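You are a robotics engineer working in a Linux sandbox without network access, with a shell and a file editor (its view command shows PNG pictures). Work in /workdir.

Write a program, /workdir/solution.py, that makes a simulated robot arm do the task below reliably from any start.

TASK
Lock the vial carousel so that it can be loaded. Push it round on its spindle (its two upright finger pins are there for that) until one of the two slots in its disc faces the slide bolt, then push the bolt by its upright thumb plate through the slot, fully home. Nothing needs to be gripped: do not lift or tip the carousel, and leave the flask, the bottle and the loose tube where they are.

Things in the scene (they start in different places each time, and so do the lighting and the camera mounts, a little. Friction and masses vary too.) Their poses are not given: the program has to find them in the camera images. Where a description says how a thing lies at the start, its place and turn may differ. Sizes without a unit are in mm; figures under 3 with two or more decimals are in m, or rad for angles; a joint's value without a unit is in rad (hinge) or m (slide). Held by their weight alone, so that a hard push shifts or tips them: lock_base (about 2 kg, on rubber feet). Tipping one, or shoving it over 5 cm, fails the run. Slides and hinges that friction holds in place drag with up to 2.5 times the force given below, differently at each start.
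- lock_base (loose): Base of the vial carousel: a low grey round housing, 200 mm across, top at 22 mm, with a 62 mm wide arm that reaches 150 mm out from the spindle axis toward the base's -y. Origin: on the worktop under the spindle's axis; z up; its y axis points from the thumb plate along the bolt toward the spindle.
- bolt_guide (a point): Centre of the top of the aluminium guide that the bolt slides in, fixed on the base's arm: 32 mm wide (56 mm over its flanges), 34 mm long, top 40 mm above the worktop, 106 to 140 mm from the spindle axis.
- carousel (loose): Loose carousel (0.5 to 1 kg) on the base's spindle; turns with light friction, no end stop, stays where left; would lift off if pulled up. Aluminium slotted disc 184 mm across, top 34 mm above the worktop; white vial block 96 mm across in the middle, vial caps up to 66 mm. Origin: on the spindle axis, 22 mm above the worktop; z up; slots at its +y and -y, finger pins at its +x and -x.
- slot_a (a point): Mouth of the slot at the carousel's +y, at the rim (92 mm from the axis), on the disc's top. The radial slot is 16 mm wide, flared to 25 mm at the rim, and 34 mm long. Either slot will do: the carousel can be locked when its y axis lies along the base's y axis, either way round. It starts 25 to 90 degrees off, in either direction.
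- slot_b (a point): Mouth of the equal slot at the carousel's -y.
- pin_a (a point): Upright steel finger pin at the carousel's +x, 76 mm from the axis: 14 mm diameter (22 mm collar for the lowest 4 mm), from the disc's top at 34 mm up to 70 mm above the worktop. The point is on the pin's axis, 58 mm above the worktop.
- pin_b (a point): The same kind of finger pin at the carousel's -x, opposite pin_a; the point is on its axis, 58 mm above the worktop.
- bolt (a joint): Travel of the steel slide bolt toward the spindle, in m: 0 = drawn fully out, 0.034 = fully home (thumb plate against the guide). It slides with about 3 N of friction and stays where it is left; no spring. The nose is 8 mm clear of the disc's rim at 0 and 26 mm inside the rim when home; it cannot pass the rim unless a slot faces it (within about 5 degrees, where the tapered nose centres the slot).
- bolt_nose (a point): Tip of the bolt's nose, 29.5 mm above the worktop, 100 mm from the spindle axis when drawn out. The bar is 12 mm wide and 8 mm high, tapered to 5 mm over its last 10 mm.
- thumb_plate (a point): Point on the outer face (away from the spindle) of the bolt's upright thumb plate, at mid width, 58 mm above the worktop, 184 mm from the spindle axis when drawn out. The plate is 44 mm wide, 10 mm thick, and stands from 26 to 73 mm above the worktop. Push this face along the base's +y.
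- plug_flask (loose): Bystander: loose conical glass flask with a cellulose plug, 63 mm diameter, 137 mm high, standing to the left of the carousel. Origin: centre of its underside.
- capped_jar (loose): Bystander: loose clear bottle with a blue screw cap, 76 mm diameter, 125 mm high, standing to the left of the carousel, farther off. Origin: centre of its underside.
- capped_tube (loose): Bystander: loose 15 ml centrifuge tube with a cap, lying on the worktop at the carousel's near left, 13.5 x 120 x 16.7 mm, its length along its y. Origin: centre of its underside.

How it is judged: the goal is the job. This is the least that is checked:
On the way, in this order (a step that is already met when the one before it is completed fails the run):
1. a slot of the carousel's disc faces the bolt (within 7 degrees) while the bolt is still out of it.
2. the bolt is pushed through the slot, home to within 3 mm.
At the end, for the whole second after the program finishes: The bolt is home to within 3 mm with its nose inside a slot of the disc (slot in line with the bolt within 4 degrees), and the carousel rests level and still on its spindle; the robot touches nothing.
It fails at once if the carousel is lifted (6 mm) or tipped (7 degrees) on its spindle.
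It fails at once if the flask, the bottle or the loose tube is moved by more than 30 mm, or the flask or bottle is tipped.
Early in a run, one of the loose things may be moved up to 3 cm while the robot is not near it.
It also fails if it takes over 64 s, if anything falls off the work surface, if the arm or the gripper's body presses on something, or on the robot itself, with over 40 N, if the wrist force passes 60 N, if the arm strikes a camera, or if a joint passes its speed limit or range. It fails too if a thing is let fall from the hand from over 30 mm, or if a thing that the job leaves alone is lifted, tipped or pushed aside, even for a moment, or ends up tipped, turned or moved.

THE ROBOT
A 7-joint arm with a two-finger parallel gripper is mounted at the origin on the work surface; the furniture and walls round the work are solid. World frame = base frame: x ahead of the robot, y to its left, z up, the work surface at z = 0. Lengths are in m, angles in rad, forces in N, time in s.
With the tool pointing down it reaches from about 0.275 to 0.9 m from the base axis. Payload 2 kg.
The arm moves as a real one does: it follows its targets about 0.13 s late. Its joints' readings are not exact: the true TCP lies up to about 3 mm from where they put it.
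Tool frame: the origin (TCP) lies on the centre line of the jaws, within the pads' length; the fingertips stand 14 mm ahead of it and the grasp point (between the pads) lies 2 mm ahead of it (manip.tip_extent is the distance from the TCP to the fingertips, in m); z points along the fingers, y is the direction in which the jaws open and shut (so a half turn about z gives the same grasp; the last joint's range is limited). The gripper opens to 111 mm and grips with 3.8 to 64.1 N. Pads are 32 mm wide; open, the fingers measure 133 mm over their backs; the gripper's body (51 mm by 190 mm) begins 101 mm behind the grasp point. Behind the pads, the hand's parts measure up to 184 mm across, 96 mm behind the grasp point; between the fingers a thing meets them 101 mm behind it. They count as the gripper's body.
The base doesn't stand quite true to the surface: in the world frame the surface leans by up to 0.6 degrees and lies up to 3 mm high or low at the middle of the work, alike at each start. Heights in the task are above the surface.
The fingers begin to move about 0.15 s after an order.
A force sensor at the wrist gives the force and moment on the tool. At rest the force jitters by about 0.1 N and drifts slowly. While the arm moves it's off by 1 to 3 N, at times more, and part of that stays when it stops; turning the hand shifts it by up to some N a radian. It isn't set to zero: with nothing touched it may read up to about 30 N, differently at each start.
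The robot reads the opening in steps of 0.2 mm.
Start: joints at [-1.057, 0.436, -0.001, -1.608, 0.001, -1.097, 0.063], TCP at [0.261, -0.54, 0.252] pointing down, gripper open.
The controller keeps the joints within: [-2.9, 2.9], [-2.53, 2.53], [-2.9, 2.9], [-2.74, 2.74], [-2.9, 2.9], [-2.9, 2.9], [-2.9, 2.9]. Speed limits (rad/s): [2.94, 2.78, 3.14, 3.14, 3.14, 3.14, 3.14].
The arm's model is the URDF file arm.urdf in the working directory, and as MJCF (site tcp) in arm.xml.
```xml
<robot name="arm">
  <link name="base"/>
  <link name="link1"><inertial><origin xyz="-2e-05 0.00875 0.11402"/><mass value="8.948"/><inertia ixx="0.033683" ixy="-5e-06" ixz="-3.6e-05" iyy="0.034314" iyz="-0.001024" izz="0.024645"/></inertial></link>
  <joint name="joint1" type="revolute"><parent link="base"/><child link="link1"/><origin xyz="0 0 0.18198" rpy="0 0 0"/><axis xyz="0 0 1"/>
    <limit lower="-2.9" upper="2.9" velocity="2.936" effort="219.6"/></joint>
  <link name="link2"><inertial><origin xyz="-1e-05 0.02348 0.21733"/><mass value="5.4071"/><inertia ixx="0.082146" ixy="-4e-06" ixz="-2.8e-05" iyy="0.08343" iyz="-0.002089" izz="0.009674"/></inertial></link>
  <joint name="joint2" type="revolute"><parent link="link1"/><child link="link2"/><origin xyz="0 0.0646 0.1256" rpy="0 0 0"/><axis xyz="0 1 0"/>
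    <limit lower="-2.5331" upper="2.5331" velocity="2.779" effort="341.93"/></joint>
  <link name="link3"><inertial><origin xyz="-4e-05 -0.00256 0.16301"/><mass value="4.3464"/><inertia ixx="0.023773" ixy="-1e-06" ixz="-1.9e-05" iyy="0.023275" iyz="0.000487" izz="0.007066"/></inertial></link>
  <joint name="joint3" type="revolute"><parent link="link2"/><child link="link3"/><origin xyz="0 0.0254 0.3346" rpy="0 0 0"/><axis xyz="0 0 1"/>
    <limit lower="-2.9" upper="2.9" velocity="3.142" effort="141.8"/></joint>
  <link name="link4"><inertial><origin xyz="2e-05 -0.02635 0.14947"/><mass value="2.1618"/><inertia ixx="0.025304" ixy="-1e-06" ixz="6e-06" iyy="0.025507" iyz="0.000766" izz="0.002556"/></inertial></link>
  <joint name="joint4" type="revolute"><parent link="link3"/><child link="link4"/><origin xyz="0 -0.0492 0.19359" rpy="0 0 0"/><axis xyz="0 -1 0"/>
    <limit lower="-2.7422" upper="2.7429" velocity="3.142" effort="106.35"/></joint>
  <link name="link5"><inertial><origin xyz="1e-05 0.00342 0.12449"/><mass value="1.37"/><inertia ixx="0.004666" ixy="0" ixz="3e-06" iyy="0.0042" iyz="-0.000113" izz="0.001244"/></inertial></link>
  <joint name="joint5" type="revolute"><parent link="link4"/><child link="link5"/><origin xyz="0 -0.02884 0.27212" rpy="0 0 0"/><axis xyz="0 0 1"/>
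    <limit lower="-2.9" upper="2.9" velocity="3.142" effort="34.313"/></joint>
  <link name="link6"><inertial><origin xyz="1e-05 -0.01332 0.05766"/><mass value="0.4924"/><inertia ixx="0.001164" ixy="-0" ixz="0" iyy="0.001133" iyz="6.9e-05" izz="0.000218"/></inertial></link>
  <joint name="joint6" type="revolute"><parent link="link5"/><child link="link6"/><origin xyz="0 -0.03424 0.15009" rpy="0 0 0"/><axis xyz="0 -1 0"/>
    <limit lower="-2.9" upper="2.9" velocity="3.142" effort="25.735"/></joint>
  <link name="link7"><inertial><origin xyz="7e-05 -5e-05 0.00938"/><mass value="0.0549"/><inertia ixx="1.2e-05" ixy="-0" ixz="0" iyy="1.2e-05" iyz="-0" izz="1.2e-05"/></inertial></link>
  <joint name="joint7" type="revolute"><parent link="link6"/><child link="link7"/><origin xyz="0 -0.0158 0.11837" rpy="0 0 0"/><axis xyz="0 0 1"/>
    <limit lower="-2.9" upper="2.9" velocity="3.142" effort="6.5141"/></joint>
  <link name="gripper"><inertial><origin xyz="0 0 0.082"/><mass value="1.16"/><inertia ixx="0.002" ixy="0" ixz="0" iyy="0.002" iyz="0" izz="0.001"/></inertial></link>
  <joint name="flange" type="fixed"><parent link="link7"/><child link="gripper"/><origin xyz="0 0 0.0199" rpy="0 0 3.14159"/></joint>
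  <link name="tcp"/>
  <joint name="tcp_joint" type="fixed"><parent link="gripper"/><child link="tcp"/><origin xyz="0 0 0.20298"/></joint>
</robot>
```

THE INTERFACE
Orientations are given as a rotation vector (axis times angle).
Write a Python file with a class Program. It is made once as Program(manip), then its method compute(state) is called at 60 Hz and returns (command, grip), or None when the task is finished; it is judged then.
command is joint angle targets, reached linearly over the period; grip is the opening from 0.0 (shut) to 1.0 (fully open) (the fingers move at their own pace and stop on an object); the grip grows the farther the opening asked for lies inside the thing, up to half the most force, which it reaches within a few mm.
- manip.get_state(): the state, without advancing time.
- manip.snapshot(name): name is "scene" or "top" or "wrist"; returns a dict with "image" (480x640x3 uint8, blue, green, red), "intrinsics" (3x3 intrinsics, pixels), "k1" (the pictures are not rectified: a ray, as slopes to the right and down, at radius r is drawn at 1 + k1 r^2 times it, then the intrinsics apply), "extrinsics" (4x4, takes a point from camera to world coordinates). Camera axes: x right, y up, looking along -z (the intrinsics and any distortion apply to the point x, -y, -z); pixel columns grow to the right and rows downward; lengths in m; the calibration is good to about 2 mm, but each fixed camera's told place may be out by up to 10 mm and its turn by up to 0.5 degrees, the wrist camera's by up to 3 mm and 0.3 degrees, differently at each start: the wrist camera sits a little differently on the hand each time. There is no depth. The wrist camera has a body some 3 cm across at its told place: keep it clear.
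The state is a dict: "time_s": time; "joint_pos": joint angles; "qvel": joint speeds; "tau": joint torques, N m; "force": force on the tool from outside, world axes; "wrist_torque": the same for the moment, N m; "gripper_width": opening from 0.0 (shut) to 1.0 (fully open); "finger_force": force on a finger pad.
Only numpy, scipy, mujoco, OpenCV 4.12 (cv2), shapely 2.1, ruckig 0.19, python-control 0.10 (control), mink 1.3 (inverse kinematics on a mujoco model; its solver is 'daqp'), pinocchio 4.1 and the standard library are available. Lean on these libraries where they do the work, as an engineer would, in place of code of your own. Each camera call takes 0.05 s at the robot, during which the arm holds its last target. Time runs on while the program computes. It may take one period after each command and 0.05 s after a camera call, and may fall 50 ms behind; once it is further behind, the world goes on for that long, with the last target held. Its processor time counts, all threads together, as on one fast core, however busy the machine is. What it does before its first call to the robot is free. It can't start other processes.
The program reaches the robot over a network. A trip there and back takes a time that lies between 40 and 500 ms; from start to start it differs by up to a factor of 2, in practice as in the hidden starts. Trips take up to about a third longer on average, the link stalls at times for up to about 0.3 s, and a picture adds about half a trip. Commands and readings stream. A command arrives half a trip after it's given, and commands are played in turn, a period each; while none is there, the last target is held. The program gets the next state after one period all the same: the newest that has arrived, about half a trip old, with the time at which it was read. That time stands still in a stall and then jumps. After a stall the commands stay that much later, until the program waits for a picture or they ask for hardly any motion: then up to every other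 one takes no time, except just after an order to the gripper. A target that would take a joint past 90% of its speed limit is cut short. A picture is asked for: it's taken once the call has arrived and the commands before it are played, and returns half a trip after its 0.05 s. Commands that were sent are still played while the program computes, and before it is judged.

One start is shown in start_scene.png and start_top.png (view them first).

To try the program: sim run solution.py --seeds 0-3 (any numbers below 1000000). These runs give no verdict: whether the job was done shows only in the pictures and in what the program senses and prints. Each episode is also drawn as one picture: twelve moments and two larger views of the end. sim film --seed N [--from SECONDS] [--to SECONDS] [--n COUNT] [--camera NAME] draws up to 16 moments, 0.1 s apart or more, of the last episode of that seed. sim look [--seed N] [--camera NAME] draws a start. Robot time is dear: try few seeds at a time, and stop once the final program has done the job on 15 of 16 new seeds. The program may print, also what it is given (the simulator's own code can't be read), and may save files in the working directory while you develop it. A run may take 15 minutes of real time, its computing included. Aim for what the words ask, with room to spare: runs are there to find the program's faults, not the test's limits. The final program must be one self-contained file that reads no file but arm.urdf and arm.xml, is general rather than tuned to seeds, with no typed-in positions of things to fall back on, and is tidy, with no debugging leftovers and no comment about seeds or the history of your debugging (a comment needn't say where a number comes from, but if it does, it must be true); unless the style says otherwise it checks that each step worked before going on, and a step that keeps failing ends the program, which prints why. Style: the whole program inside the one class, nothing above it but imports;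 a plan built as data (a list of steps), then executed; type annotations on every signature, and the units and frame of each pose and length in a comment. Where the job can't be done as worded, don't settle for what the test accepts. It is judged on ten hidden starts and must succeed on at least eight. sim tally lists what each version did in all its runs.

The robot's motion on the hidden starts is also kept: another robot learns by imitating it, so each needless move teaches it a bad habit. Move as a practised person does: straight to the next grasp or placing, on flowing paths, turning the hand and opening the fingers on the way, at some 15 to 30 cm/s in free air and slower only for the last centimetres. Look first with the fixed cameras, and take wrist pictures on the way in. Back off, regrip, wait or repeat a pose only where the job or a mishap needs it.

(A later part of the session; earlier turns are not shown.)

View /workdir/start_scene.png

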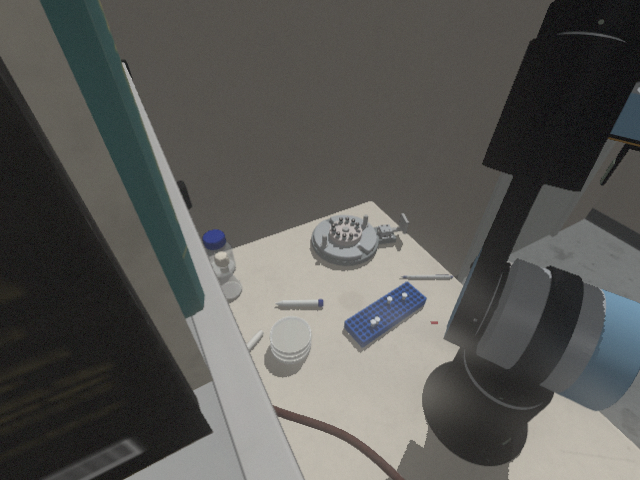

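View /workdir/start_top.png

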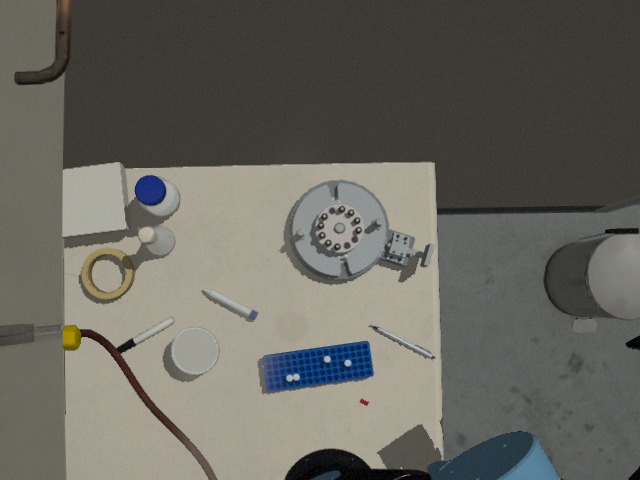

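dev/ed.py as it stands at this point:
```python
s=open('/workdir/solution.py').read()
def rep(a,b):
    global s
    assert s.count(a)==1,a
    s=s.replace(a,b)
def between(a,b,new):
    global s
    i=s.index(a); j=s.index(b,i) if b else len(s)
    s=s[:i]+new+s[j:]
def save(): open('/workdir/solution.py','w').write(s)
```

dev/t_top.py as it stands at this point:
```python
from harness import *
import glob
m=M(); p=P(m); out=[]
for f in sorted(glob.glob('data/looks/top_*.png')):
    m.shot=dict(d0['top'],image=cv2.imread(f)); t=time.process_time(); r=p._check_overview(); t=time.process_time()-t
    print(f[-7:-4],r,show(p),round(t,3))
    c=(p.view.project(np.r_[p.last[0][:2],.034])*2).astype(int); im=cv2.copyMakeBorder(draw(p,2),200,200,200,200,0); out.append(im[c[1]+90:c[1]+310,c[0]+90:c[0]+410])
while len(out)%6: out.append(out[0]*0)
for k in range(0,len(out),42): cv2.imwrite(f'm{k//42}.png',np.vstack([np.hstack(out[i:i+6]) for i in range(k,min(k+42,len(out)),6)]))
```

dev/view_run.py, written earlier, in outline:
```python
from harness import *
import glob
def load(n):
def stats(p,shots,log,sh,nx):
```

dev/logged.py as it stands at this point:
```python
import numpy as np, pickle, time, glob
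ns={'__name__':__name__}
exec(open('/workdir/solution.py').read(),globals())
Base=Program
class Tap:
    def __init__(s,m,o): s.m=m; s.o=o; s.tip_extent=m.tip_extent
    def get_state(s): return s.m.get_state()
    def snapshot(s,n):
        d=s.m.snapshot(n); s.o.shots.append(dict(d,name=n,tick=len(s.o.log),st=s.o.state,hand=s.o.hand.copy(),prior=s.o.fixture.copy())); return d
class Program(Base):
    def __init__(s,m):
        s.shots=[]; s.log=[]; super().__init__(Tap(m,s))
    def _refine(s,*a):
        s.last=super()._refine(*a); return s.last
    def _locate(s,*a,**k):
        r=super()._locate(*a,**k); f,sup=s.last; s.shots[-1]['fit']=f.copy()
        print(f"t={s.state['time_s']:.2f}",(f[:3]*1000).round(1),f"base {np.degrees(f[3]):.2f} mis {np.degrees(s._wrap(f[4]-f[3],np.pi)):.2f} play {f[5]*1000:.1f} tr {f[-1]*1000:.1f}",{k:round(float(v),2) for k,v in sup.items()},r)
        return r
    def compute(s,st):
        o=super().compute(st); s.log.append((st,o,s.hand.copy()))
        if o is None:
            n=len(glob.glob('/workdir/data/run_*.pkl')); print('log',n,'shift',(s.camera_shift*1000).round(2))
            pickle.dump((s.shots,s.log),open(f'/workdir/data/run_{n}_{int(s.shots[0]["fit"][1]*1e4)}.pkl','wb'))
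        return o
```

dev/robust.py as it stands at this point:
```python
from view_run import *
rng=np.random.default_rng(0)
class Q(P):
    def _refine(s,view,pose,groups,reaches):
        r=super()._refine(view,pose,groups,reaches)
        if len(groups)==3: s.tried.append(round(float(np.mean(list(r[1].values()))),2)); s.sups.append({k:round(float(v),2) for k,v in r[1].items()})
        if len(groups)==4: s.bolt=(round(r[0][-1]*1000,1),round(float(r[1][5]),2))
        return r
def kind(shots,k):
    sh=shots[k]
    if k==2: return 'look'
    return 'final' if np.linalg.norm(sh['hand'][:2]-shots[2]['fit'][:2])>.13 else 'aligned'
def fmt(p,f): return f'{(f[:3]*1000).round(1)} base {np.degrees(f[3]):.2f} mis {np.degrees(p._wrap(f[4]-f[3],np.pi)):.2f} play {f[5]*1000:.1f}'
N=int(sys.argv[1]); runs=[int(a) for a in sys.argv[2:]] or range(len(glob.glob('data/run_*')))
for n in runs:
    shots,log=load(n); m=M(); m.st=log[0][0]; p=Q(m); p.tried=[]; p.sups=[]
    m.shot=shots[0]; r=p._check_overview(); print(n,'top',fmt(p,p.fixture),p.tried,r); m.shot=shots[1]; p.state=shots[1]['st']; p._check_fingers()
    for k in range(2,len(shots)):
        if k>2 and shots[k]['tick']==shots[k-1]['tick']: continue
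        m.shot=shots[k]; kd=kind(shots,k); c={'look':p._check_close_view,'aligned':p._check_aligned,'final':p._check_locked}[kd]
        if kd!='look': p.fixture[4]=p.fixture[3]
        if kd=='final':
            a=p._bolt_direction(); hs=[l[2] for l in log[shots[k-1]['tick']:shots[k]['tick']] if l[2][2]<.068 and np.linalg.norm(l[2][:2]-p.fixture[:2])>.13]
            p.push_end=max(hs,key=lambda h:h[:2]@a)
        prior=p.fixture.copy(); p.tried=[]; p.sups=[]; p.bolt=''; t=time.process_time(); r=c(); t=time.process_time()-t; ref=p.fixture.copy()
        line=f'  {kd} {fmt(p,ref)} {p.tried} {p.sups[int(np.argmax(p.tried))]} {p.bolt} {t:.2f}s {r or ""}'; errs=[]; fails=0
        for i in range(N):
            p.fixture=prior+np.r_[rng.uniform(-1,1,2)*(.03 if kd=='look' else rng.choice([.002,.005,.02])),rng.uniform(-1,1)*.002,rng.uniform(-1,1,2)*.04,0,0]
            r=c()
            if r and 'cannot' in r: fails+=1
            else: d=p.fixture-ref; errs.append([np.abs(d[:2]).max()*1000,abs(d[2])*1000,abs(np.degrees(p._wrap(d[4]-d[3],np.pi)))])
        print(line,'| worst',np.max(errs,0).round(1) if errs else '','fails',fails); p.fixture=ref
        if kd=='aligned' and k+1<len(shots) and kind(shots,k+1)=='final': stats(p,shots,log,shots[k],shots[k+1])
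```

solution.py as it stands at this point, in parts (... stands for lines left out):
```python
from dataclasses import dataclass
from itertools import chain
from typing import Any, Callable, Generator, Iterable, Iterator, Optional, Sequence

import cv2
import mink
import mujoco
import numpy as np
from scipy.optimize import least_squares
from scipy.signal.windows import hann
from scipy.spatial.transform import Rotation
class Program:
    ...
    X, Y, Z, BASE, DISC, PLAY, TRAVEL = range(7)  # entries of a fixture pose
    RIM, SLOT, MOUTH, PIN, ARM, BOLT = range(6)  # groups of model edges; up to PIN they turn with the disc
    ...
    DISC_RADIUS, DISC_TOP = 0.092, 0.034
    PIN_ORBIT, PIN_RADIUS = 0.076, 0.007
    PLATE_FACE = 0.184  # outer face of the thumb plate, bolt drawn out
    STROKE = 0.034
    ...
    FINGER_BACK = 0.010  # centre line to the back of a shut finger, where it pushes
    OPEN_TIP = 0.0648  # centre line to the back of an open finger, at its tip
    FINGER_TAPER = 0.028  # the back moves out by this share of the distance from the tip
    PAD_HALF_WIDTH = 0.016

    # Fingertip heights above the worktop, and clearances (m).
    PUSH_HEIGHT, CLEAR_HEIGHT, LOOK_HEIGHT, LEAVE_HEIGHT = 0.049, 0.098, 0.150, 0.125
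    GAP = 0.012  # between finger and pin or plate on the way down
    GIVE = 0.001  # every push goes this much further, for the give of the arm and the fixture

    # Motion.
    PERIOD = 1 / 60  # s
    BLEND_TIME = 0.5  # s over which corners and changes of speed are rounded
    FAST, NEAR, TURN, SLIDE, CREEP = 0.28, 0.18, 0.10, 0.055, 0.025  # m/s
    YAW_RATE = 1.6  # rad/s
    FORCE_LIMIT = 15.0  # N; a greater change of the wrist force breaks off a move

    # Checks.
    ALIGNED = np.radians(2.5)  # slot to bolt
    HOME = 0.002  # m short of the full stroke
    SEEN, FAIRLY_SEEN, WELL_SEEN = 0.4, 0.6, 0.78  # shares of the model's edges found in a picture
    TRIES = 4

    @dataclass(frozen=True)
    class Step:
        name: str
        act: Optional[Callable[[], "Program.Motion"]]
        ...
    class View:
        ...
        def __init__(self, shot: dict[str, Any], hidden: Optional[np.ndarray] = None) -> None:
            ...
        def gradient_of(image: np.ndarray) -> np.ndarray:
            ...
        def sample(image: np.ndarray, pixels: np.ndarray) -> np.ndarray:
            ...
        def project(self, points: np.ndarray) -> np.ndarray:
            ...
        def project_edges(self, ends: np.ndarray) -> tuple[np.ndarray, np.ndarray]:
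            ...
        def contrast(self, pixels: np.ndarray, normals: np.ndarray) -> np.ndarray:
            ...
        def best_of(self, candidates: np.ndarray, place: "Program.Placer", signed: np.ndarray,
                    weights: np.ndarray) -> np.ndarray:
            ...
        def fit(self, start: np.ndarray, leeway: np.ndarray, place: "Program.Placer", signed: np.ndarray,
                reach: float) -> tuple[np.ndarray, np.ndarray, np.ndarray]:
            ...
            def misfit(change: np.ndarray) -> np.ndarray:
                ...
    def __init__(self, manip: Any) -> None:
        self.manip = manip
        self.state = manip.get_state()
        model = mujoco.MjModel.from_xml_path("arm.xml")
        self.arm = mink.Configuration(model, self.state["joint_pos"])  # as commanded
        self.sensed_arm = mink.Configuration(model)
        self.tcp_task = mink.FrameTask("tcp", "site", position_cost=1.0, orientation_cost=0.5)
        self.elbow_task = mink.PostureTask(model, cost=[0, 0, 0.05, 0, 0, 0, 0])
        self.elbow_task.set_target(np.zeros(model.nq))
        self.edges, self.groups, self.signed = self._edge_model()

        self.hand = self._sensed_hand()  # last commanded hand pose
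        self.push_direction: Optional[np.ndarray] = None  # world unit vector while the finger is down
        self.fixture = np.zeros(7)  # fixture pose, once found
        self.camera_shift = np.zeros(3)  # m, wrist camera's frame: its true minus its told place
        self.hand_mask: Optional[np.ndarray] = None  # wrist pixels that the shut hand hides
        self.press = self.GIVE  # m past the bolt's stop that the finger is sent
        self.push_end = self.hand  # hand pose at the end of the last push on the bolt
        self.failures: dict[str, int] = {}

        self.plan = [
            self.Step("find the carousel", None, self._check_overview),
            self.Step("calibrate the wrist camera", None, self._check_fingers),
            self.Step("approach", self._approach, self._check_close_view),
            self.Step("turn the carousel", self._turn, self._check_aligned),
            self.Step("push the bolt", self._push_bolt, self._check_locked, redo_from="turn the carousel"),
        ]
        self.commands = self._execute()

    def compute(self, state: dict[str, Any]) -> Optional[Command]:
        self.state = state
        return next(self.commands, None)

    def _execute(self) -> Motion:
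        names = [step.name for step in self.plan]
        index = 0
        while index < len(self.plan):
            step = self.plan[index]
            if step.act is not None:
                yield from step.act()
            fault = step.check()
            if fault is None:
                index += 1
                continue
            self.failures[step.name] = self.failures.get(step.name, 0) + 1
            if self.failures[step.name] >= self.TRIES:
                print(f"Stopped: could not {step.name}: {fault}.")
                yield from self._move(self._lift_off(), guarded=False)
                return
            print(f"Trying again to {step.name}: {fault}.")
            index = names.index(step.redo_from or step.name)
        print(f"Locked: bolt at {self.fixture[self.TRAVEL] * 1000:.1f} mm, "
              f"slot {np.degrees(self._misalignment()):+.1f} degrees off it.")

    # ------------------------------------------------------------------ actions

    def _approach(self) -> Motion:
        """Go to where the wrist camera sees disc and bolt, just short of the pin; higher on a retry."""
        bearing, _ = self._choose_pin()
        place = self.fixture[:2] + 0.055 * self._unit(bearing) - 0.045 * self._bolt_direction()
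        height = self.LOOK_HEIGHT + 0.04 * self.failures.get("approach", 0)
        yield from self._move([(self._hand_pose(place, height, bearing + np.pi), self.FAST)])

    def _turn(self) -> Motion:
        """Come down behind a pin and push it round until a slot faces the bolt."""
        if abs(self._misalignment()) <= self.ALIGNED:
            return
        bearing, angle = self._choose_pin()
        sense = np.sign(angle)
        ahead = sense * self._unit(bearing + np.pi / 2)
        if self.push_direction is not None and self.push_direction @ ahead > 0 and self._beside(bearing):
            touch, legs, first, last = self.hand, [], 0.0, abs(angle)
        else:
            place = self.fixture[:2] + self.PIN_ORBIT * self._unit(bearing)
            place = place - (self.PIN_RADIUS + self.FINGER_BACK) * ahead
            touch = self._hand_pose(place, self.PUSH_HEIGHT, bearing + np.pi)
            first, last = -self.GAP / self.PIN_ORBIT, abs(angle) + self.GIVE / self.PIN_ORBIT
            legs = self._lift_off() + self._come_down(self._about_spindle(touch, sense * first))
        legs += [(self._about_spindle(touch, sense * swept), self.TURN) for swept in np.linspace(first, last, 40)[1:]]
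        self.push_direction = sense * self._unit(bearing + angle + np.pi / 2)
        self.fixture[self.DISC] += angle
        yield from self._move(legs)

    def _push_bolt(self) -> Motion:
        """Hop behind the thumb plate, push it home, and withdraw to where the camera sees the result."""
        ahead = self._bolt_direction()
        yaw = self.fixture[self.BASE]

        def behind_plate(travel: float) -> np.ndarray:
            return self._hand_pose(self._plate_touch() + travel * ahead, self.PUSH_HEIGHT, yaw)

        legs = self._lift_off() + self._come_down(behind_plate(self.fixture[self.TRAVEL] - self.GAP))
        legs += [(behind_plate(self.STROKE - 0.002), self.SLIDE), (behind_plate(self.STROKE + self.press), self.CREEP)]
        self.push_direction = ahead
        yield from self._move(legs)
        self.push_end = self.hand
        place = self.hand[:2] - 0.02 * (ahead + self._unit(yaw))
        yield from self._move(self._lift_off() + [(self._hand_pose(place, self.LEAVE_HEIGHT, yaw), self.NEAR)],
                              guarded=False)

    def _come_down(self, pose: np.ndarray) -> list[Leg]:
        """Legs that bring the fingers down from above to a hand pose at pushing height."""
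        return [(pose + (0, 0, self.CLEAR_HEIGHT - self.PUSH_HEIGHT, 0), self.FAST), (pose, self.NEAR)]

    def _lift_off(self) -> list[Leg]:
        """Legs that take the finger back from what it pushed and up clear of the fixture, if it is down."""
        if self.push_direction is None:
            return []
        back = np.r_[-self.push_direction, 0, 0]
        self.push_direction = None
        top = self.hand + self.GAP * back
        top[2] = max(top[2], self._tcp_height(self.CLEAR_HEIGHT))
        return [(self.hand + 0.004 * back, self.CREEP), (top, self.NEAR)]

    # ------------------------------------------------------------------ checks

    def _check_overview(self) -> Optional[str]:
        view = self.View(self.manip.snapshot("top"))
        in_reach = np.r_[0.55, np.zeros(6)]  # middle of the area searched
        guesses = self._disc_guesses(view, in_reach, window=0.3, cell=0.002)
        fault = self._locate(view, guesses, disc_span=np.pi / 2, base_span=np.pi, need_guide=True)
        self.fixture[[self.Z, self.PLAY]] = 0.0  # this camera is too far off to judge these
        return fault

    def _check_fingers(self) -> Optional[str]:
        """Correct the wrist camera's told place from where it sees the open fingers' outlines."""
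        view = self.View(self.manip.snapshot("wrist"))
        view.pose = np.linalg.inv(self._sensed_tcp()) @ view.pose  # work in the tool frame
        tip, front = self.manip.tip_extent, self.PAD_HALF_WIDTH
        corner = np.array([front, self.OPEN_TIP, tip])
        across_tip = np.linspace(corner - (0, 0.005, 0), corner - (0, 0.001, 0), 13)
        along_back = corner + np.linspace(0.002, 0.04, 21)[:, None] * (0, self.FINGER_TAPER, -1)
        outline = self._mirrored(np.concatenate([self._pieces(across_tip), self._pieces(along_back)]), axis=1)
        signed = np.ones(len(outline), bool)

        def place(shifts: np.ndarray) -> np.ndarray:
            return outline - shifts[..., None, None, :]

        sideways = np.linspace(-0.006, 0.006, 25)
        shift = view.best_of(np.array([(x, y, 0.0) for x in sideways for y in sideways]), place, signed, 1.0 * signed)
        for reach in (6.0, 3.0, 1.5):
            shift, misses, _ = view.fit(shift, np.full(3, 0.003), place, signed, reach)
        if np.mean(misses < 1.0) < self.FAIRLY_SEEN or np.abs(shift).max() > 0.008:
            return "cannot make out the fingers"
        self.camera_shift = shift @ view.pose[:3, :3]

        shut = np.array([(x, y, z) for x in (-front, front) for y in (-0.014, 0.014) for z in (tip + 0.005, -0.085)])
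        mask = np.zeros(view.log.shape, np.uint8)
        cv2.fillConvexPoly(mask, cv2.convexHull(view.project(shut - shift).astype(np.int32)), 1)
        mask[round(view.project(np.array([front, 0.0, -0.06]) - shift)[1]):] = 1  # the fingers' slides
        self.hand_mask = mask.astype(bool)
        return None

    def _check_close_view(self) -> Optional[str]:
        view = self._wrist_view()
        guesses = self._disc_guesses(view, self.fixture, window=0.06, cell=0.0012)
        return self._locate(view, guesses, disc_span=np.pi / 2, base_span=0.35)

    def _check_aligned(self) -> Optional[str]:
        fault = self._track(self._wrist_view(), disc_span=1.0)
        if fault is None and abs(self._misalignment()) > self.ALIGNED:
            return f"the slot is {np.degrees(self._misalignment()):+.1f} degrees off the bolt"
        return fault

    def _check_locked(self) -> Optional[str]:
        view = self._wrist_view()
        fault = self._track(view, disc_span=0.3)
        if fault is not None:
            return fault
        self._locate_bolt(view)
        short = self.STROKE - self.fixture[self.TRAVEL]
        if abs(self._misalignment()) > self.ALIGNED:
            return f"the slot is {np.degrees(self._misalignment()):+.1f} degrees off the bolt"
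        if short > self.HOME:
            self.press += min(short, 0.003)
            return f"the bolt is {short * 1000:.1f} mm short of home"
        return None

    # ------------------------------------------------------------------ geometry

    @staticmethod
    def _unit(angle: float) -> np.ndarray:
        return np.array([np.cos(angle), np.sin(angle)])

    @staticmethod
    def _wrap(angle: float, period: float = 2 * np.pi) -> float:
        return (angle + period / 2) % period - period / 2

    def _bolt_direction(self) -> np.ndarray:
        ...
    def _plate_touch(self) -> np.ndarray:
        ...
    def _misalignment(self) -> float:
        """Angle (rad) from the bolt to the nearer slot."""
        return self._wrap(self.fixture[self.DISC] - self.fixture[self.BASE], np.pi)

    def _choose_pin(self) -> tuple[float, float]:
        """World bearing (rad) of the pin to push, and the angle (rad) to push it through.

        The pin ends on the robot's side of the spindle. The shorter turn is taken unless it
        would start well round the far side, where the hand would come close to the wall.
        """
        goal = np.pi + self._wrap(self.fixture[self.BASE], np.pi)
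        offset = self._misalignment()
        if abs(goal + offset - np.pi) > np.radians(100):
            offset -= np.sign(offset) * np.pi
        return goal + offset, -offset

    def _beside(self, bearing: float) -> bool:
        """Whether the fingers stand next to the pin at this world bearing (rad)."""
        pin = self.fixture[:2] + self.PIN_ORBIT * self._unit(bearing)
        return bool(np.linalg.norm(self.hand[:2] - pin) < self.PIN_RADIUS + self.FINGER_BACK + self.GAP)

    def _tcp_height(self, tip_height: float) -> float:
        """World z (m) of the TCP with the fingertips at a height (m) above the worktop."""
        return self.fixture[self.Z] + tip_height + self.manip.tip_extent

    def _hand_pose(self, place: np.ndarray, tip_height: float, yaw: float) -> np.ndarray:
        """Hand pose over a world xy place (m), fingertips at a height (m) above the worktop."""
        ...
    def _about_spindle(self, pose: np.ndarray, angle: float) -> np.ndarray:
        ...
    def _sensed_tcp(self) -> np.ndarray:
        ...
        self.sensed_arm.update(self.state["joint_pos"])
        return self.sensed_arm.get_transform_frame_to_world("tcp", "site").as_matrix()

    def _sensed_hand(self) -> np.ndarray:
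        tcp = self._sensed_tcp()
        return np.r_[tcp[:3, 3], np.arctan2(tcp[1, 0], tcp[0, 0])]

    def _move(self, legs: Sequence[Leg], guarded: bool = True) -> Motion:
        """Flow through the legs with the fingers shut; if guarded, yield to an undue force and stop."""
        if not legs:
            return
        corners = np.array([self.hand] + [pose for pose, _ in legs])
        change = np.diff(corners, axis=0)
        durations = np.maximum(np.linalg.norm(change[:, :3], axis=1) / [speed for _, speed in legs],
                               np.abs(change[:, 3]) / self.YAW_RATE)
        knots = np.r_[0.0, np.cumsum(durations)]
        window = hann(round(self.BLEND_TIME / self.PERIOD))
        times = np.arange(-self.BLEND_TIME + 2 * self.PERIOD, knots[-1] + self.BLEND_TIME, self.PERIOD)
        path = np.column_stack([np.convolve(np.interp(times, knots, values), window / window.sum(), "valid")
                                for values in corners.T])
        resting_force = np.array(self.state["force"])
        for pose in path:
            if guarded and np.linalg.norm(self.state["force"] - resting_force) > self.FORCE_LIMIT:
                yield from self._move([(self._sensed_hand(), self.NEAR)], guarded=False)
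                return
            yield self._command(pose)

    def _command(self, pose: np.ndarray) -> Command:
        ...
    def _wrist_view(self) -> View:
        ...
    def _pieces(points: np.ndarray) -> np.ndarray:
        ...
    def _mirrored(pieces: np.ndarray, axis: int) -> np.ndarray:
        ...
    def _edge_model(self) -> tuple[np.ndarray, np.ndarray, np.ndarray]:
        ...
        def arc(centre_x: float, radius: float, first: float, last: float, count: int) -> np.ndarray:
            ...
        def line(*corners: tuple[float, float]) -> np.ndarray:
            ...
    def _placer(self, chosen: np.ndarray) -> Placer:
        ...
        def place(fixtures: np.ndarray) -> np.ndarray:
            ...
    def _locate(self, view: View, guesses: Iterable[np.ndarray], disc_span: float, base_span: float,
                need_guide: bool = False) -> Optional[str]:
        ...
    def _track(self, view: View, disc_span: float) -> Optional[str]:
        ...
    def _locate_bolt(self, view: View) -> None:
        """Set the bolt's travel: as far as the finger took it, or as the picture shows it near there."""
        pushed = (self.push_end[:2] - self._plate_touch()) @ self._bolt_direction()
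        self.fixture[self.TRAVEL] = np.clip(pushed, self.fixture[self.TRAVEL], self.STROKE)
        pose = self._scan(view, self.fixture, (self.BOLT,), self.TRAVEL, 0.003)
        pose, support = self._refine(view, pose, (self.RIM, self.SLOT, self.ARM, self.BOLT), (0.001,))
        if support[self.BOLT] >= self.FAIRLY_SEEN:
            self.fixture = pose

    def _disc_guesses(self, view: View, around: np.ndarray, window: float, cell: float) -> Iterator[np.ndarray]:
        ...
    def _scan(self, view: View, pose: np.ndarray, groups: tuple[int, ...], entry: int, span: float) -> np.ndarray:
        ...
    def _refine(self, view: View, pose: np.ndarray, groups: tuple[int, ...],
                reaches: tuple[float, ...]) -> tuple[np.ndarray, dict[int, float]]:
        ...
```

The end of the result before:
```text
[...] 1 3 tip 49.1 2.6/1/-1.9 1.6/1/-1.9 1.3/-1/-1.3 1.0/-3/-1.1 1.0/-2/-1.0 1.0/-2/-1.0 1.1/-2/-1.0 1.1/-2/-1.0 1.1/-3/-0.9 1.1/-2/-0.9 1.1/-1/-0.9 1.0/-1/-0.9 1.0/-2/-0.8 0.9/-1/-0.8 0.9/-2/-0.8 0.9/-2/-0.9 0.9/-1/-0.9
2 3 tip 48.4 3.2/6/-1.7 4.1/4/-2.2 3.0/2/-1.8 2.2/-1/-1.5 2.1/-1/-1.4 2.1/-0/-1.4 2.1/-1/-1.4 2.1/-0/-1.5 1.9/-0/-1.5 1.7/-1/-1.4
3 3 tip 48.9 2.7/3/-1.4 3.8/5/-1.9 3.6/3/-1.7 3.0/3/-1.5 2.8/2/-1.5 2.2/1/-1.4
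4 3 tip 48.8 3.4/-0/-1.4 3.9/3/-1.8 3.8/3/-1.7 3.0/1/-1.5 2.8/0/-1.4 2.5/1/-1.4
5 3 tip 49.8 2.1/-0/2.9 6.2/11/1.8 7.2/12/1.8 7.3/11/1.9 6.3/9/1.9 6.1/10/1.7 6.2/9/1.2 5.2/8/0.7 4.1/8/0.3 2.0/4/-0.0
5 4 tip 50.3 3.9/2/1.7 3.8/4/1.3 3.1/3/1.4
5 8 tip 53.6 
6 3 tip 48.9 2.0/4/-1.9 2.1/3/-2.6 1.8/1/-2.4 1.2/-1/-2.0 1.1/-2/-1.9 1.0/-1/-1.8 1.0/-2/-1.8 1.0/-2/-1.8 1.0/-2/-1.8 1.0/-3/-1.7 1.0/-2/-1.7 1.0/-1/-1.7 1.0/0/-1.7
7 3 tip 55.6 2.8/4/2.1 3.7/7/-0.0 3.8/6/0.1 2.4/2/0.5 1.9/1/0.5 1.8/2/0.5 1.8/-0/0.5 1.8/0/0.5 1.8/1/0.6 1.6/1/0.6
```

```bash
cd /workdir; cat > dev/edit5.py <<'E'
from ed import *
between("        self.plan = [","        self.commands",'''        self.plan = [
            self.Step("find the carousel", None, self._check_overview),
            self.Step("calibrate the wrist camera", None, self._check_fingers),
            self.Step("look from close up", self._approach, self._check_close_view),
            self.Step("turn the carousel", self._turn, self._check_turned, redo_from="look from close up"),
            self.Step("line a slot up", None, self._check_aligned, redo_from="turn the carousel"),
            self.Step("push the bolt", self._push_bolt, self._check_pushed, redo_from="look from close up"),
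            self.Step("get the bolt home", None, self._check_locked, redo_from="turn the carousel"),
        ]
''')
between("    def _approach","    def _push_bolt",'''    def _approach(self) -> Motion:
        """Go to where the wrist camera sees disc and guide, just short of the pin; higher after a fault."""
        bearing, _ = self._choose_pin()
        # World xy (m): toward the pin, so that the camera is over the disc, and toward the bolt.
        place = self.fixture[:2] + 0.055 * self._unit(bearing) - 0.045 * self._bolt_direction()
        height = self.LOOK_HEIGHT + self.LOOK_STEP * self.failures["look from close up"]
        yield from self._move(self._lift_off() + [(self._hand_pose(place, height, bearing + np.pi), self.FAST)])

    def _turn(self) -> Motion:
        """Come down behind a pin and push it round until a slot faces the bolt."""
        if abs(self._misalignment()) <= self.ALIGNED:
            return
        bearing, angle = self._choose_pin()
        sense = np.sign(angle)
        ahead = sense * self._unit(bearing + np.pi / 2)
        if self.push_direction is not None and self.push_direction @ ahead > 0:
            touch, sweep, legs = self.hand, angle, []  # still behind the pin: push on
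        else:
            pin = self.fixture[:2] + self.PIN_ORBIT * self._unit(bearing)
            touch = self._hand_pose(pin - (self.PIN_RADIUS + self.FINGER_BACK) * ahead, self.PUSH_HEIGHT,
                                    bearing + np.pi)
            sweep = angle + sense * self.GIVE / self.PIN_ORBIT
            # The finger meets the pin rising slightly: dragging down on it would brake the disc.
            entry = self._about_spindle(touch, -sense * self.GAP / self.PIN_ORBIT) - (0, 0, self.DIP, 0)
            legs = self._lift_off() + self._come_down(entry) + [(touch, self.SLIDE)]
        legs += [(self._about_spindle(touch, share * sweep), self.TURN) for share in np.linspace(0, 1, 40)[1:]]
        self.push_direction = sense * self._unit(bearing + angle + np.pi / 2)
        self.fixture[self.DISC] += angle
        if not (yield from self._move(legs)):
            yield from self._move(self._lift_off(), guarded=False)

''')
rep('''        legs += [(behind_plate(self.STROKE - 0.002), self.SLIDE), (behind_plate(self.STROKE + self.press), self.CREEP)]
''','''        legs += [(behind_plate(self.STROKE - self.HOME), self.SLIDE),
                 (behind_plate(self.STROKE + self.press), self.CREEP)]
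''')
rep("        place = self.hand[:2] - 0.02 * (ahead + self._unit(yaw))\n","        place = self.hand[:2] - 0.02 * (ahead + self._unit(yaw))  # world xy (m): back, and toward the robot\n")
rep("(self.hand + 0.004 * back, self.CREEP)","(self.hand + self.RELEASE * back, self.CREEP)")
between("    def _check_overview","    def _check_fingers",'''    def _check_overview(self) -> Optional[str]:
        """Find the fixture with the top camera, searching round the middle of its picture."""
        view = self.View(self.manip.snapshot("top"))
        camera, axis = view.pose[:3, 3], view.pose[:3, 2]
        middle = np.r_[(camera - axis * camera[2] / axis[2])[:2], np.zeros(5)]  # fixture pose
        guesses = self._disc_guesses(view, middle, window=0.3, cell=0.002)
        fault = self._locate(view, guesses, disc_span=np.pi / 2, base_span=np.pi, need_guide=True)
        self.fixture[[self.Z, self.PLAY]] = 0.0  # this camera is too far off to judge these
        return fault

''')
between("    def _check_close_view","    # ------------------------------------------------------------------ geometry",'''    def _check_close_view(self) -> Optional[str]:
        """Find the fixture afresh with the wrist camera: it may have been moved since the overview."""
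        view = self._wrist_view()
        guesses = self._disc_guesses(view, self.fixture, window=0.06, cell=0.0012)
        return self._locate(view, guesses, disc_span=np.pi / 2, base_span=0.35)

    def _check_turned(self) -> Optional[str]:
        return self._track(self._wrist_view(), disc_span=np.pi / 2)

    def _check_aligned(self) -> Optional[str]:
        if abs(self._misalignment()) > self.ALIGNED:
            return f"the slot is {np.degrees(self._misalignment()):+.1f} degrees off the bolt"
        return None

    def _check_pushed(self) -> Optional[str]:
        view = self._wrist_view()
        fault = self._track(view, disc_span=0.3)
        if fault is None:
            self._locate_bolt(view)
        return fault

    def _check_locked(self) -> Optional[str]:
        """The bolt must be home in a slot; if it only fell short, the next push goes further."""
        fault = self._check_aligned()
        short = self.STROKE - self.fixture[self.TRAVEL]  # m
        if fault is None and short > self.HOME:
            self.press += self.GIVE
            return f"the bolt is {short * 1000:.1f} mm short of home"
        return fault

''')
between("    def _beside","    def _tcp_height","")
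rep("            self.failures[step.name] = self.failures.get(step.name, 0) + 1\n","            self.failures[step.name] += 1\n")
rep("self.failures: dict[str, int] = {}","self.failures: Counter[str] = Counter()")
rep("from dataclasses import dataclass\n","from collections import Counter\nfrom dataclasses import dataclass\n")
rep('''guarded: bool = True) -> Motion:
        """Flow through the legs with the fingers shut; if guarded, yield to an undue force and stop."""
        if not legs:
            return
''','''guarded: bool = True) -> Generator[Command, None, bool]:
        """Flow through the legs with the fingers shut, and say whether the end was reached.

        If guarded, an undue force sends the hand back to where that force was felt.
        """
        if not legs:
            return True
''')
rep('''guarded=False)
                return
            yield self._command(pose)
''','''guarded=False)
                return False
            yield self._command(pose)
        return True
''')
rep("    GAP = 0.012  # between finger and pin or plate on the way down\n","    LOOK_STEP = 0.04  # the look is this much higher at each new try\n    GAP = 0.012  # between finger and pin or plate on the way down\n    DIP = 0.003  # the finger comes down this far below the pushing height behind a pin\n    RELEASE = 0.004  # the finger backs off this far before it rises\n")
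rep("np.radians(2.5)  # slot to bolt","np.radians(3.0)  # rad, slot to bolt")
rep("0.4, 0.6, 0.78","0.4, 0.6, 0.75")
rep("        return [(pose + (0, 0, self.CLEAR_HEIGHT - self.PUSH_HEIGHT, 0), self.FAST), (pose, self.NEAR)]","        above = np.r_[pose[:2], self._tcp_height(self.CLEAR_HEIGHT), pose[3]]\n        return [(above, self.FAST), (pose, self.NEAR)]")
rep('''        corner = np.array([front, self.OPEN_TIP, tip])
''','''        # Outline (m, tool frame) of each finger's face toward the camera: across its tip, then up its back.
        corner = np.array([front, self.OPEN_TIP, tip])
''')
rep("sideways = np.linspace(-0.006, 0.006, 25)\n","sideways = np.linspace(-0.006, 0.006, 25)  # m, shifts of the camera along the tool's x and y\n")
rep("        for reach in (6.0, 3.0, 1.5):\n","        for reach in (6.0, 3.0, 1.5):  # pixels\n")
rep("np.abs(shift).max() > 0.008:","np.abs(shift).max() > 0.008:  # m")
rep("        shut = np.array(","        # Box (m, tool frame) round the shut fingers; their slides hide the rows below its top.\n        shut = np.array(")
rep(" = 1  # the fingers' slides"," = 1")
rep("self.TRAVEL, 0.003)","self.TRAVEL, span=0.003)")
save()
E
python dev/edit5.py
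sed -i 's/p._check_aligned/p._check_turned/g; s/p._check_locked/p._check_pushed/g' dev/robust.py dev/view_run.py
OMP_NUM_THREADS=1 python dev/robust.py 0 | cut -c1-150 | grep -v onset; python dev/t_top.py | cut -c1-60 | grep -vc None
cat > dev/dry.py <<'E'
from view_run import *
# plan-only check of the paths: clearance of the finger to pins, block and plate; speeds
m=M(); 
for base,mis in [(-20,88),(-20,-88),(10,88),(10,-88),(0,25),(0,-25),(-25,65),(25,-70)]:
    p=P(m); p.fixture=np.r_[.55,.0,0,np.radians(base),np.radians(base+mis),0,0]; f0=p.fixture.copy(); H=[]; Q=[]; marks=[]
    for act in (p._approach,p._turn,p._push_bolt):
        for q,g in act(): H.append(p.hand); Q.append(q)
        marks.append(len(H))
    H=np.array(H); Q=np.array(Q); v=np.linalg.norm(np.diff(H[:,:3],axis=0),axis=1)*60
    from shapely.geometry import Point,box; from shapely import affinity as A
    fin=lambda h:A.translate(A.rotate(box(-.016,-.011,.016,.011),h[3],(0,0),True),h[0],h[1])
    pins=lambda a:[Point(f0[:2]+s*.076*p._unit(a)).buffer(.007) for s in (1,-1)]
    def clr(seg,obs,top): return min(np.hypot(min(fin(h).distance(o) for o in obs),max(h[2]-.014-top,0)) for h in seg)*1000
    plate=A.translate(A.rotate(box(-.022,-.184,.022,-.174),f0[3],(0,0),True),*f0[:2])
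    t=H[marks[0]:marks[1]]; b=H[marks[1]:]; lo=np.argmin(t[:,2]); hi=np.argmax(b[:,2]>.085)
    dn=hi+np.argmax(b[hi:,2]<.075)
    xmax=max(h[0]+.095*abs(np.sin(h[3]))+.026*abs(np.cos(h[3])) for h in H)
    print(base,mis,'T',np.array(marks)/60,'vmax %.2f qd %.2f'%(v.max(),np.abs(np.diff(Q,axis=0)).max()*60),'clear pin-in %.1f pin-out %.1f block %.1f plate %.1f'%(clr(t[:np.argmax(t[:,2]<.072)],pins(f0[4]),.07),clr(b[hi-8:],pins(f0[3]),.07),clr(H,[Point(f0[:2]).buffer(.048)],.066),clr(b[:dn],[plate],.073)),'xmax %.3f'%xmax,'q7',Q[:,6].min().round(2),Q[:,6].max().round(2))
E
python dev/dry.py
```

```text
0 top [519.1 123.4   0. ] base 6.61 mis 78.66 play 0.0 [0.92] None
  look [525.8 113.7  -2.8] base 7.57 mis 78.17 play -0.7 [0.94] {0: 0.93, 1: 0.98, 4: 0.9}  0.09s  | worst  fails 0
  aligned [526.  115.1  -2.3] base 7.90 mis 1.40 play -2.2 [0.91] {0: 0.96, 1: 0.81, 4: 0.96}  0.06s  | worst  fails 0
  final [525.5 115.5  -2.7] base 7.92 mis 1.49 play -1.5 [0.85] {0: 1.0, 1: 0.86, 4: 0.7} (np.float64(34.2), 0.83) 0.07s  | worst  fails 0
1 top [534.5 -43.3   0. ] base -20.37 mis -59.91 play 0.0 [0.93] None
  look [531.6 -41.7  -3.5] base -19.13 mis -60.19 play -0.7 [0.84] {0: 0.99, 1: 0.73, 4: 0.79}  0.09s  | worst  fails 0
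  aligned [531.2 -42.3  -3.2] base -19.27 mis -1.72 play 0.5 [0.91] {0: 0.9, 1: 0.82, 4: 1.0}  0.06s  | worst  fails 0
  final [530.1 -41.1  -5.3] base -19.31 mis -1.37 play 0.8 [0.81] {0: 1.0, 1: 0.79, 4: 0.65} (np.float64(33.6), 0.38) 0.07s  | worst  fails 0
  final [530.8 -40.5  -4.1] base -19.42 mis -1.44 play 0.9 [0.84] {0: 1.0, 1: 0.86, 4: 0.67} (np.float64(33.4), 0.37) 0.08s  | worst  fails 0
  final [531.7 -35.6  -5.5] base -19.37 mis -1.34 play 0.8 [0.44, 0.82] {0: 0.95, 1: 0.82, 4: 0.68} (np.float64(33.3), 0.4) 0.18s  | worst  fails 0
2 top [524.8 -17.1   0. ] base -3.83 mis 46.26 play 0.0 [0.95] None
  look [525.2  -5.8  -5. ] base -2.88 mis 45.79 play -0.8 [0.9] {0: 0.97, 1: 0.93, 4: 0.82}  0.09s  | worst  fails 0
  aligned [525.4  -4.8  -4.4] base -2.69 mis 0.34 play -2.3 [0.88] {0: 0.91, 1: 0.77, 4: 0.96}  0.06s  | worst  fails 0
  final [525.1  -5.   -4.6] base -2.70 mis -0.46 play -1.5 [0.77] {0: 0.9, 1: 0.86, 4: 0.55} (np.float64(33.6), 0.58) 0.07s  | worst  fails 0
3 top [517.1 139.3   0. ] base -12.40 mis 31.32 play 0.0 [0.96] None
  look [518.2 141.4  -5.3] base -11.60 mis 31.03 play -1.0 [0.96] {0: 0.99, 1: 0.98, 4: 0.9}  0.09s  | worst  fails 0
  aligned [517.6 142.1  -5.2] base -11.38 mis 0.94 play -2.2 [0.83] {0: 0.69, 1: 0.84, 4: 0.97}  0.06s  | worst  fails 0
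  final [518.4 141.4  -3.8] base -11.22 mis -0.46 play -1.5 [0.82] {0: 1.0, 1: 0.89, 4: 0.57} (np.float64(34.2), 0.81) 0.08s  | worst  fails 0
4 top [540.3  95.7   0. ] base -17.90 mis 32.60 play 0.0 [0.93] None
  look [534.3  94.7  -2.3] base -17.24 mis 32.38 play -0.6 [0.88] {0: 0.94, 1: 0.95, 4: 0.76}  0.09s  | worst  fails 0
  aligned [534.1  95.7  -2. ] base -17.18 mis 1.82 play -2.1 [0.95] {0: 0.98, 1: 0.93, 4: 0.94}  0.06s  | worst  fails 0
  final [534.2  96.3  -3.3] base -17.21 mis 0.45 play -1.9 [0.83] {0: 1.0, 1: 0.82, 4: 0.68} (np.float64(34.2), 0.77) 0.07s  | worst  fails 0
5 top [525.5  34.5   0. ] base -18.96 mis 48.57 play 0.0 [0.93] None
  look [533.4  34.9  -3.7] base -17.14 mis 47.70 play -1.5 [0.92] {0: 0.95, 1: 0.89, 4: 0.91}  0.09s  | worst  fails 0
  aligned [532.4  35.   -2.3] base -16.64 mis 14.68 play -1.4 [0.93] {0: 0.9, 1: 0.89, 4: 0.99}  0.06s  | worst  fails 0
  aligned [533.5  35.2  -3.6] base -16.85 mis 0.23 play -2.2 [0.87] {0: 0.76, 1: 0.85, 4: 1.0}  0.06s  | worst  fails 0
  final [532.6  35.5  -4.7] base -17.03 mis -0.19 play -1.1 [0.79] {0: 0.92, 1: 0.79, 4: 0.65} (np.float64(34.1), 0.77) 0.07s  | worst  fails 0
  aligned [533.5  35.5  -2.3] base -16.83 mis -0.14 play -2.2 [0.94] {0: 0.89, 1: 0.97, 4: 0.95}  0.06s  | worst  fails 0
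  final [532.6  35.4  -4.2] base -17.02 mis -0.16 play -1.1 [0.84] {0: 1.0, 1: 0.86, 4: 0.65} (np.float64(34.1), 0.75) 0.07s  | worst  fails 0
6 top [509.2  16.8   0. ] base -9.25 mis 68.03 play 0.0 [0.92] None
  look [509.3  23.4  -4.6] base -8.78 mis 67.80 play -1.1 [0.92] {0: 1.0, 1: 0.89, 4: 0.87}  0.09s  | worst  fails 0
  aligned [509.9  24.2  -4.5] base -8.58 mis -0.74 play -2.3 [0.94] {0: 0.86, 1: 0.98, 4: 1.0}  0.06s  | worst  fails 0
  final [509.4  25.7  -5.6] base -8.73 mis -0.85 play -1.5 [0.85] {0: 1.0, 1: 0.89, 4: 0.65} (np.float64(34.0), 0.83) 0.08s  | worst  fails 0
7 top [515.2 116.    0. ] base -13.58 mis -48.08 play 0.0 [0.95] None
  look [513.3 118.2  -5.1] base -13.09 mis -48.45 play -1.2 [0.84] {0: 0.81, 1: 0.86, 4: 0.86}  0.09s  | worst  fails 0
  aligned [512.4 117.8  -4.2] base -12.47 mis 2.40 play -0.3 [0.93] {0: 0.88, 1: 0.95, 4: 0.97}  0.06s  | worst  fails 0
0
-20 88 T [2.35   4.8    8.7333] vmax 0.28 qd 1.49 clear pin-in 10.3 pin-out 2.1 block 11.8 plate 10.2 xmax 0.648 q7 -1.42 0.47
-20 -88 T [2.35   4.85   8.7833] vmax 0.28 qd 1.49 clear pin-in 10.1 pin-out 2.1 block 11.8 plate 10.2 xmax 0.653 q7 -1.48 0.47
10 88 T [2.4333 4.8833 8.8167] vmax 0.28 qd 1.44 clear pin-in 10.3 pin-out 2.1 block 11.8 plate 10.2 xmax 0.687 q7 -1.92 0.06
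10 -88 T [2.7333 5.2667 9.3833] vmax 0.28 qd 1.47 clear pin-in 10.2 pin-out 2.1 block 11.8 plate 10.3 xmax 0.659 q7 -0.45 1.72
0 25 T [2.4    3.95   7.8833] vmax 0.28 qd 1.44 clear pin-in 10.2 pin-out 2.1 block 11.8 plate 10.2 xmax 0.576 q7 -0.63 0.06
0 -25 T [2.55   4.25   8.3667] vmax 0.28 qd 1.42 clear pin-in 10.1 pin-out 2.1 block 11.8 plate 10.3 xmax 0.576 q7 -0.29 0.78
-25 65 T [2.3667 4.4833 8.4167] vmax 0.28 qd 1.49 clear pin-in 10.2 pin-out 2.1 block 11.8 plate 10.2 xmax 0.602 q7 -0.91 0.57
25 -70 T [2.6667 4.9667 9.0833] vmax 0.28 qd 1.49 clear pin-in 10.2 pin-out 2.1 block 11.8 plate 10.3 xmax 0.701 q7 -0.66 1.15
```

```bash
cd /workdir; cat > dev/edit6.py <<'E'
from ed import *
between("        The pin ends on the robot's side","    def _tcp_height",'''        The pin nearer the robot is taken, and it ends on the robot's side of the spindle:
        that keeps the hand away from the wall behind the fixture.
        """
        bearing = np.pi + self._wrap(self.fixture[self.DISC], np.pi)
        goal = np.pi + self._wrap(self.fixture[self.BASE], np.pi)
        return bearing, goal - bearing

''')
save()
E
python dev/edit6.py; python dev/dry.py; python - <<'E'
import sys; sys.path.insert(0,'dev')
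from view_run import *
d=d0['top']
def back(u,v,z):
    x,y=cv2.undistortPoints(np.array([[[u,v]]],float),d['intrinsics'],np.array([d['k1'],0,0,0]))[0,0]; E=d['extrinsics']; r=E[:3,:3]@[x,-y,-1]; return E[:3,3]+r*(z-E[2,3])/r[2]
print(back(300,173,0),back(440,174,0),[back(520,220,z) for z in (-.65,-.8,-.9)])
E
sim run dev/logged.py --seeds 4; sim run dev/logged.py --seeds 7-11
```

```text
-20 88 T [2.35   4.8    8.7333] vmax 0.28 qd 1.49 clear pin-in 10.3 pin-out 2.1 block 11.8 plate 10.2 xmax 0.648 q7 -1.42 0.47
-20 -88 T [2.35   4.85   8.7833] vmax 0.28 qd 1.49 clear pin-in 10.1 pin-out 2.1 block 11.8 plate 10.2 xmax 0.653 q7 -1.48 0.47
10 88 T [2.7333 5.3167 9.4333] vmax 0.28 qd 1.47 clear pin-in 10.2 pin-out 2.1 block 11.8 plate 10.3 xmax 0.664 q7 -0.45 1.79
10 -88 T [2.7333 5.2667 9.3833] vmax 0.28 qd 1.47 clear pin-in 10.2 pin-out 2.1 block 11.8 plate 10.3 xmax 0.659 q7 -0.45 1.72
0 25 T [2.4    3.95   7.8833] vmax 0.28 qd 1.44 clear pin-in 10.2 pin-out 2.1 block 11.8 plate 10.2 xmax 0.576 q7 -0.63 0.06
0 -25 T [2.55   4.25   8.3667] vmax 0.28 qd 1.42 clear pin-in 10.1 pin-out 2.1 block 11.8 plate 10.3 xmax 0.576 q7 -0.29 0.78
-25 65 T [2.3667 4.4833 8.4167] vmax 0.28 qd 1.49 clear pin-in 10.2 pin-out 2.1 block 11.8 plate 10.2 xmax 0.602 q7 -0.91 0.57
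25 -70 T [2.6667 4.9667 9.0833] vmax 0.28 qd 1.49 clear pin-in 10.2 pin-out 2.1 block 11.8 plate 10.3 xmax 0.701 q7 -0.66 1.15
[0.6731 0.0852 0.    ] [ 0.6718 -0.2005  0.    ] [array([ 0.6547, -0.5679, -0.65  ]), array([ 0.6724, -0.6149, -0.8   ]), array([ 0.6843, -0.6462, -0.9   ])]
seed 4: ran (11.12 s, 0.07 s of it while the program computed)
  peaks (forces smoothed over 0.04 s; joint_speed as a share of its limit): {'wrist_N': 11.83, 'joint_speed': 0.48}
  printed:
    t=0.00 [525.5  34.5 -27.8] base -18.96 mis 48.57 play -2.4 tr 0.0 {0: 1.0, 1: 0.98, 4: 0.79} None
    t=2.97 [533.4  34.8  -3.7] base -17.16 mis 47.77 play -1.4 tr 0.0 {0: 0.95, 1: 0.88, 4: 0.92} None
    t=5.13 [533.9  35.4  -3.3] base -16.96 mis -0.18 play -2.5 tr 0.0 {0: 0.72, 1: 0.76, 4: 0.96} None
    t=9.48 [533.   35.9  -4.8] base -17.16 mis -0.41 play -1.6 tr 0.0 {0: 0.97, 1: 0.82, 4: 0.65} None
    Locked: bolt at 33.9 mm, slot -0.4 degrees off it.
    log 8 shift [0.2  0.15 3.55]
seed 4 drawn, picture: /workdir/pics/film_11_4.png
1 run
seed 7: ran (12.17 s, 0.08 s of it while the program computed)
  peaks (forces smoothed over 0.04 s; joint_speed as a share of its limit): {'wrist_N': 11.52, 'joint_speed': 0.43}
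  printed:
    t=0.00 [515.2 116.  -14.6] base -13.58 mis -48.08 play -1.9 tr 0.0 {0: 1.0, 1: 1.0, 4: 0.85} None
    t=3.60 [513.3 118.2  -5.2] base -13.08 mis -48.47 play -1.3 tr 0.0 {0: 0.8, 1: 0.86, 4: 0.85} None
    t=6.04 [513.6 116.7  -4.1] base -13.09 mis -1.19 play 0.5 tr 0.0 {0: 0.86, 1: 0.77, 4: 1.0} None
    t=10.48 [512.4 116.9  -5.7] base -13.19 mis -0.65 play 1.3 tr 0.0 {0: 1.0, 1: 0.86, 4: 0.6} None
    Locked: bolt at 33.8 mm, slot -0.7 degrees off it.
    log 10 shift [ 1.11  2.07 -0.49]
seed 8: ran (11.86 s, 0.1 s of it while the program computed)
  peaks (forces smoothed over 0.04 s; joint_speed as a share of its limit): {'wrist_N': 10.56, 'joint_speed': 0.47}
  printed:
    t=0.00 [540.5  72.9  -9.6] base 1.83 mis 73.95 play -1.5 tr 0.0 {0: 1.0, 1: 1.0, 4: 0.8} None
    t=3.22 [541.8  79.7  -6.4] base 2.82 mis 73.46 play -0.9 tr 0.0 {0: 0.98, 1: 0.96, 4: 0.83} None
    t=5.97 [541.1  80.4  -5.1] base 2.91 mis -0.73 play -2.3 tr 0.0 {0: 0.96, 1: 0.98, 4: 0.98} None
    t=10.19 [540.8  80.7  -8.4] base 2.95 mis -1.09 play -1.3 tr 0.0 {0: 0.95, 1: 0.79, 4: 0.61} None
    Locked: bolt at 34.0 mm, slot -1.0 degrees off it.
    log 11 shift [ 1.55  2.7  -1.84]
seed 9: ran (11.17 s, 0.1 s of it while the program computed)
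  peaks (forces smoothed over 0.04 s; joint_speed as a share of its limit): {'wrist_N': 11.06, 'joint_speed': 0.46}
  printed:
    t=0.00 [512.9  38.1 -11.4] base 1.85 mis -35.83 play -1.6 tr 0.0 {0: 1.0, 1: 1.0, 4: 0.76} None
    t=3.15 [503.8  36.1  -3.9] base 2.57 mis -35.86 play -1.2 tr 0.0 {0: 0.92, 1: 0.98, 4: 0.9} None
    t=5.24 [503.7  35.   -2.6] base 2.61 mis -0.54 play 0.5 tr 0.0 {0: 0.95, 1: 0.91, 4: 0.99} None
    t=9.57 [503.1  34.7  -4.5] base 2.47 mis -0.22 play 1.2 tr 0.0 {0: 1.0, 1: 1.0, 4: 0.69} None
    Locked: bolt at 34.3 mm, slot -0.2 degrees off it.
    log 12 shift [-0.91  1.32 -0.11]
seed 10: ran (11.43 s, 0.1 s of it while the program computed)
  peaks (forces smoothed over 0.04 s; joint_speed as a share of its limit): {'wrist_N': 11.33, 'joint_speed': 0.45}
  printed:
    t=0.00 [490.9 -53.9 -14.4] base -16.30 mis -45.44 play -0.9 tr 0.0 {0: 0.96, 1: 1.0, 4: 0.88} None
    t=2.88 [494.2 -55.7  -4. ] base -15.34 mis -45.75 play -0.9 tr 0.0 {0: 0.93, 1: 0.98, 4: 0.92} None
    t=5.18 [493.9 -56.7  -3.6] base -15.54 mis -0.82 play 0.4 tr 0.0 {0: 0.85, 1: 0.89, 4: 0.83} None
    t=9.84 [493.8 -56.3  -1.4] base -15.06 mis -0.79 play 1.2 tr 0.0 {0: 1.0, 1: 0.93, 4: 0.61} None
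    Locked: bolt at 34.2 mm, slot -0.8 degrees off it.
    log 9 shift [2.33 2.93 1.81]
seed 11: ran (10.86 s, 0.07 s of it while the program computed)
  peaks (forces smoothed over 0.04 s; joint_speed as a share of its limit): {'wrist_N': 11.32, 'joint_speed': 0.47}
  printed:
    t=0.00 [515.1 -34.6  -9.4] base -19.22 mis 42.01 play -0.6 tr 0.0 {0: 1.0, 1: 0.84, 4: 0.8} None
    t=2.76 [529.8 -31.8  -3.3] base -18.91 mis 42.09 play -0.3 tr 0.0 {0: 1.0, 1: 0.89, 4: 0.96} None
    t=4.83 [529.7 -30.8  -2.8] base -19.03 mis 0.05 play -2.1 tr 0.0 {0: 0.96, 1: 0.96, 4: 0.95} None
    t=9.19 [529.4 -30.6  -3.1] base -19.14 mis -0.03 play -1.5 tr 0.0 {0: 1.0, 1: 0.93, 4: 0.71} None
    Locked: bolt at 34.2 mm, slot -0.0 degrees off it.
    log 13 shift [-0.53  3.47  2.26]
seed 7 drawn, picture: /workdir/pics/film_16_7.png
seed 8 drawn, picture: /workdir/pics/film_16_8.png
seed 9 drawn, picture: /workdir/pics/film_16_9.png
seed 10 drawn, picture: /workdir/pics/film_16_10.png
seed 11 drawn, picture: /workdir/pics/film_16_11.png
5 run
```

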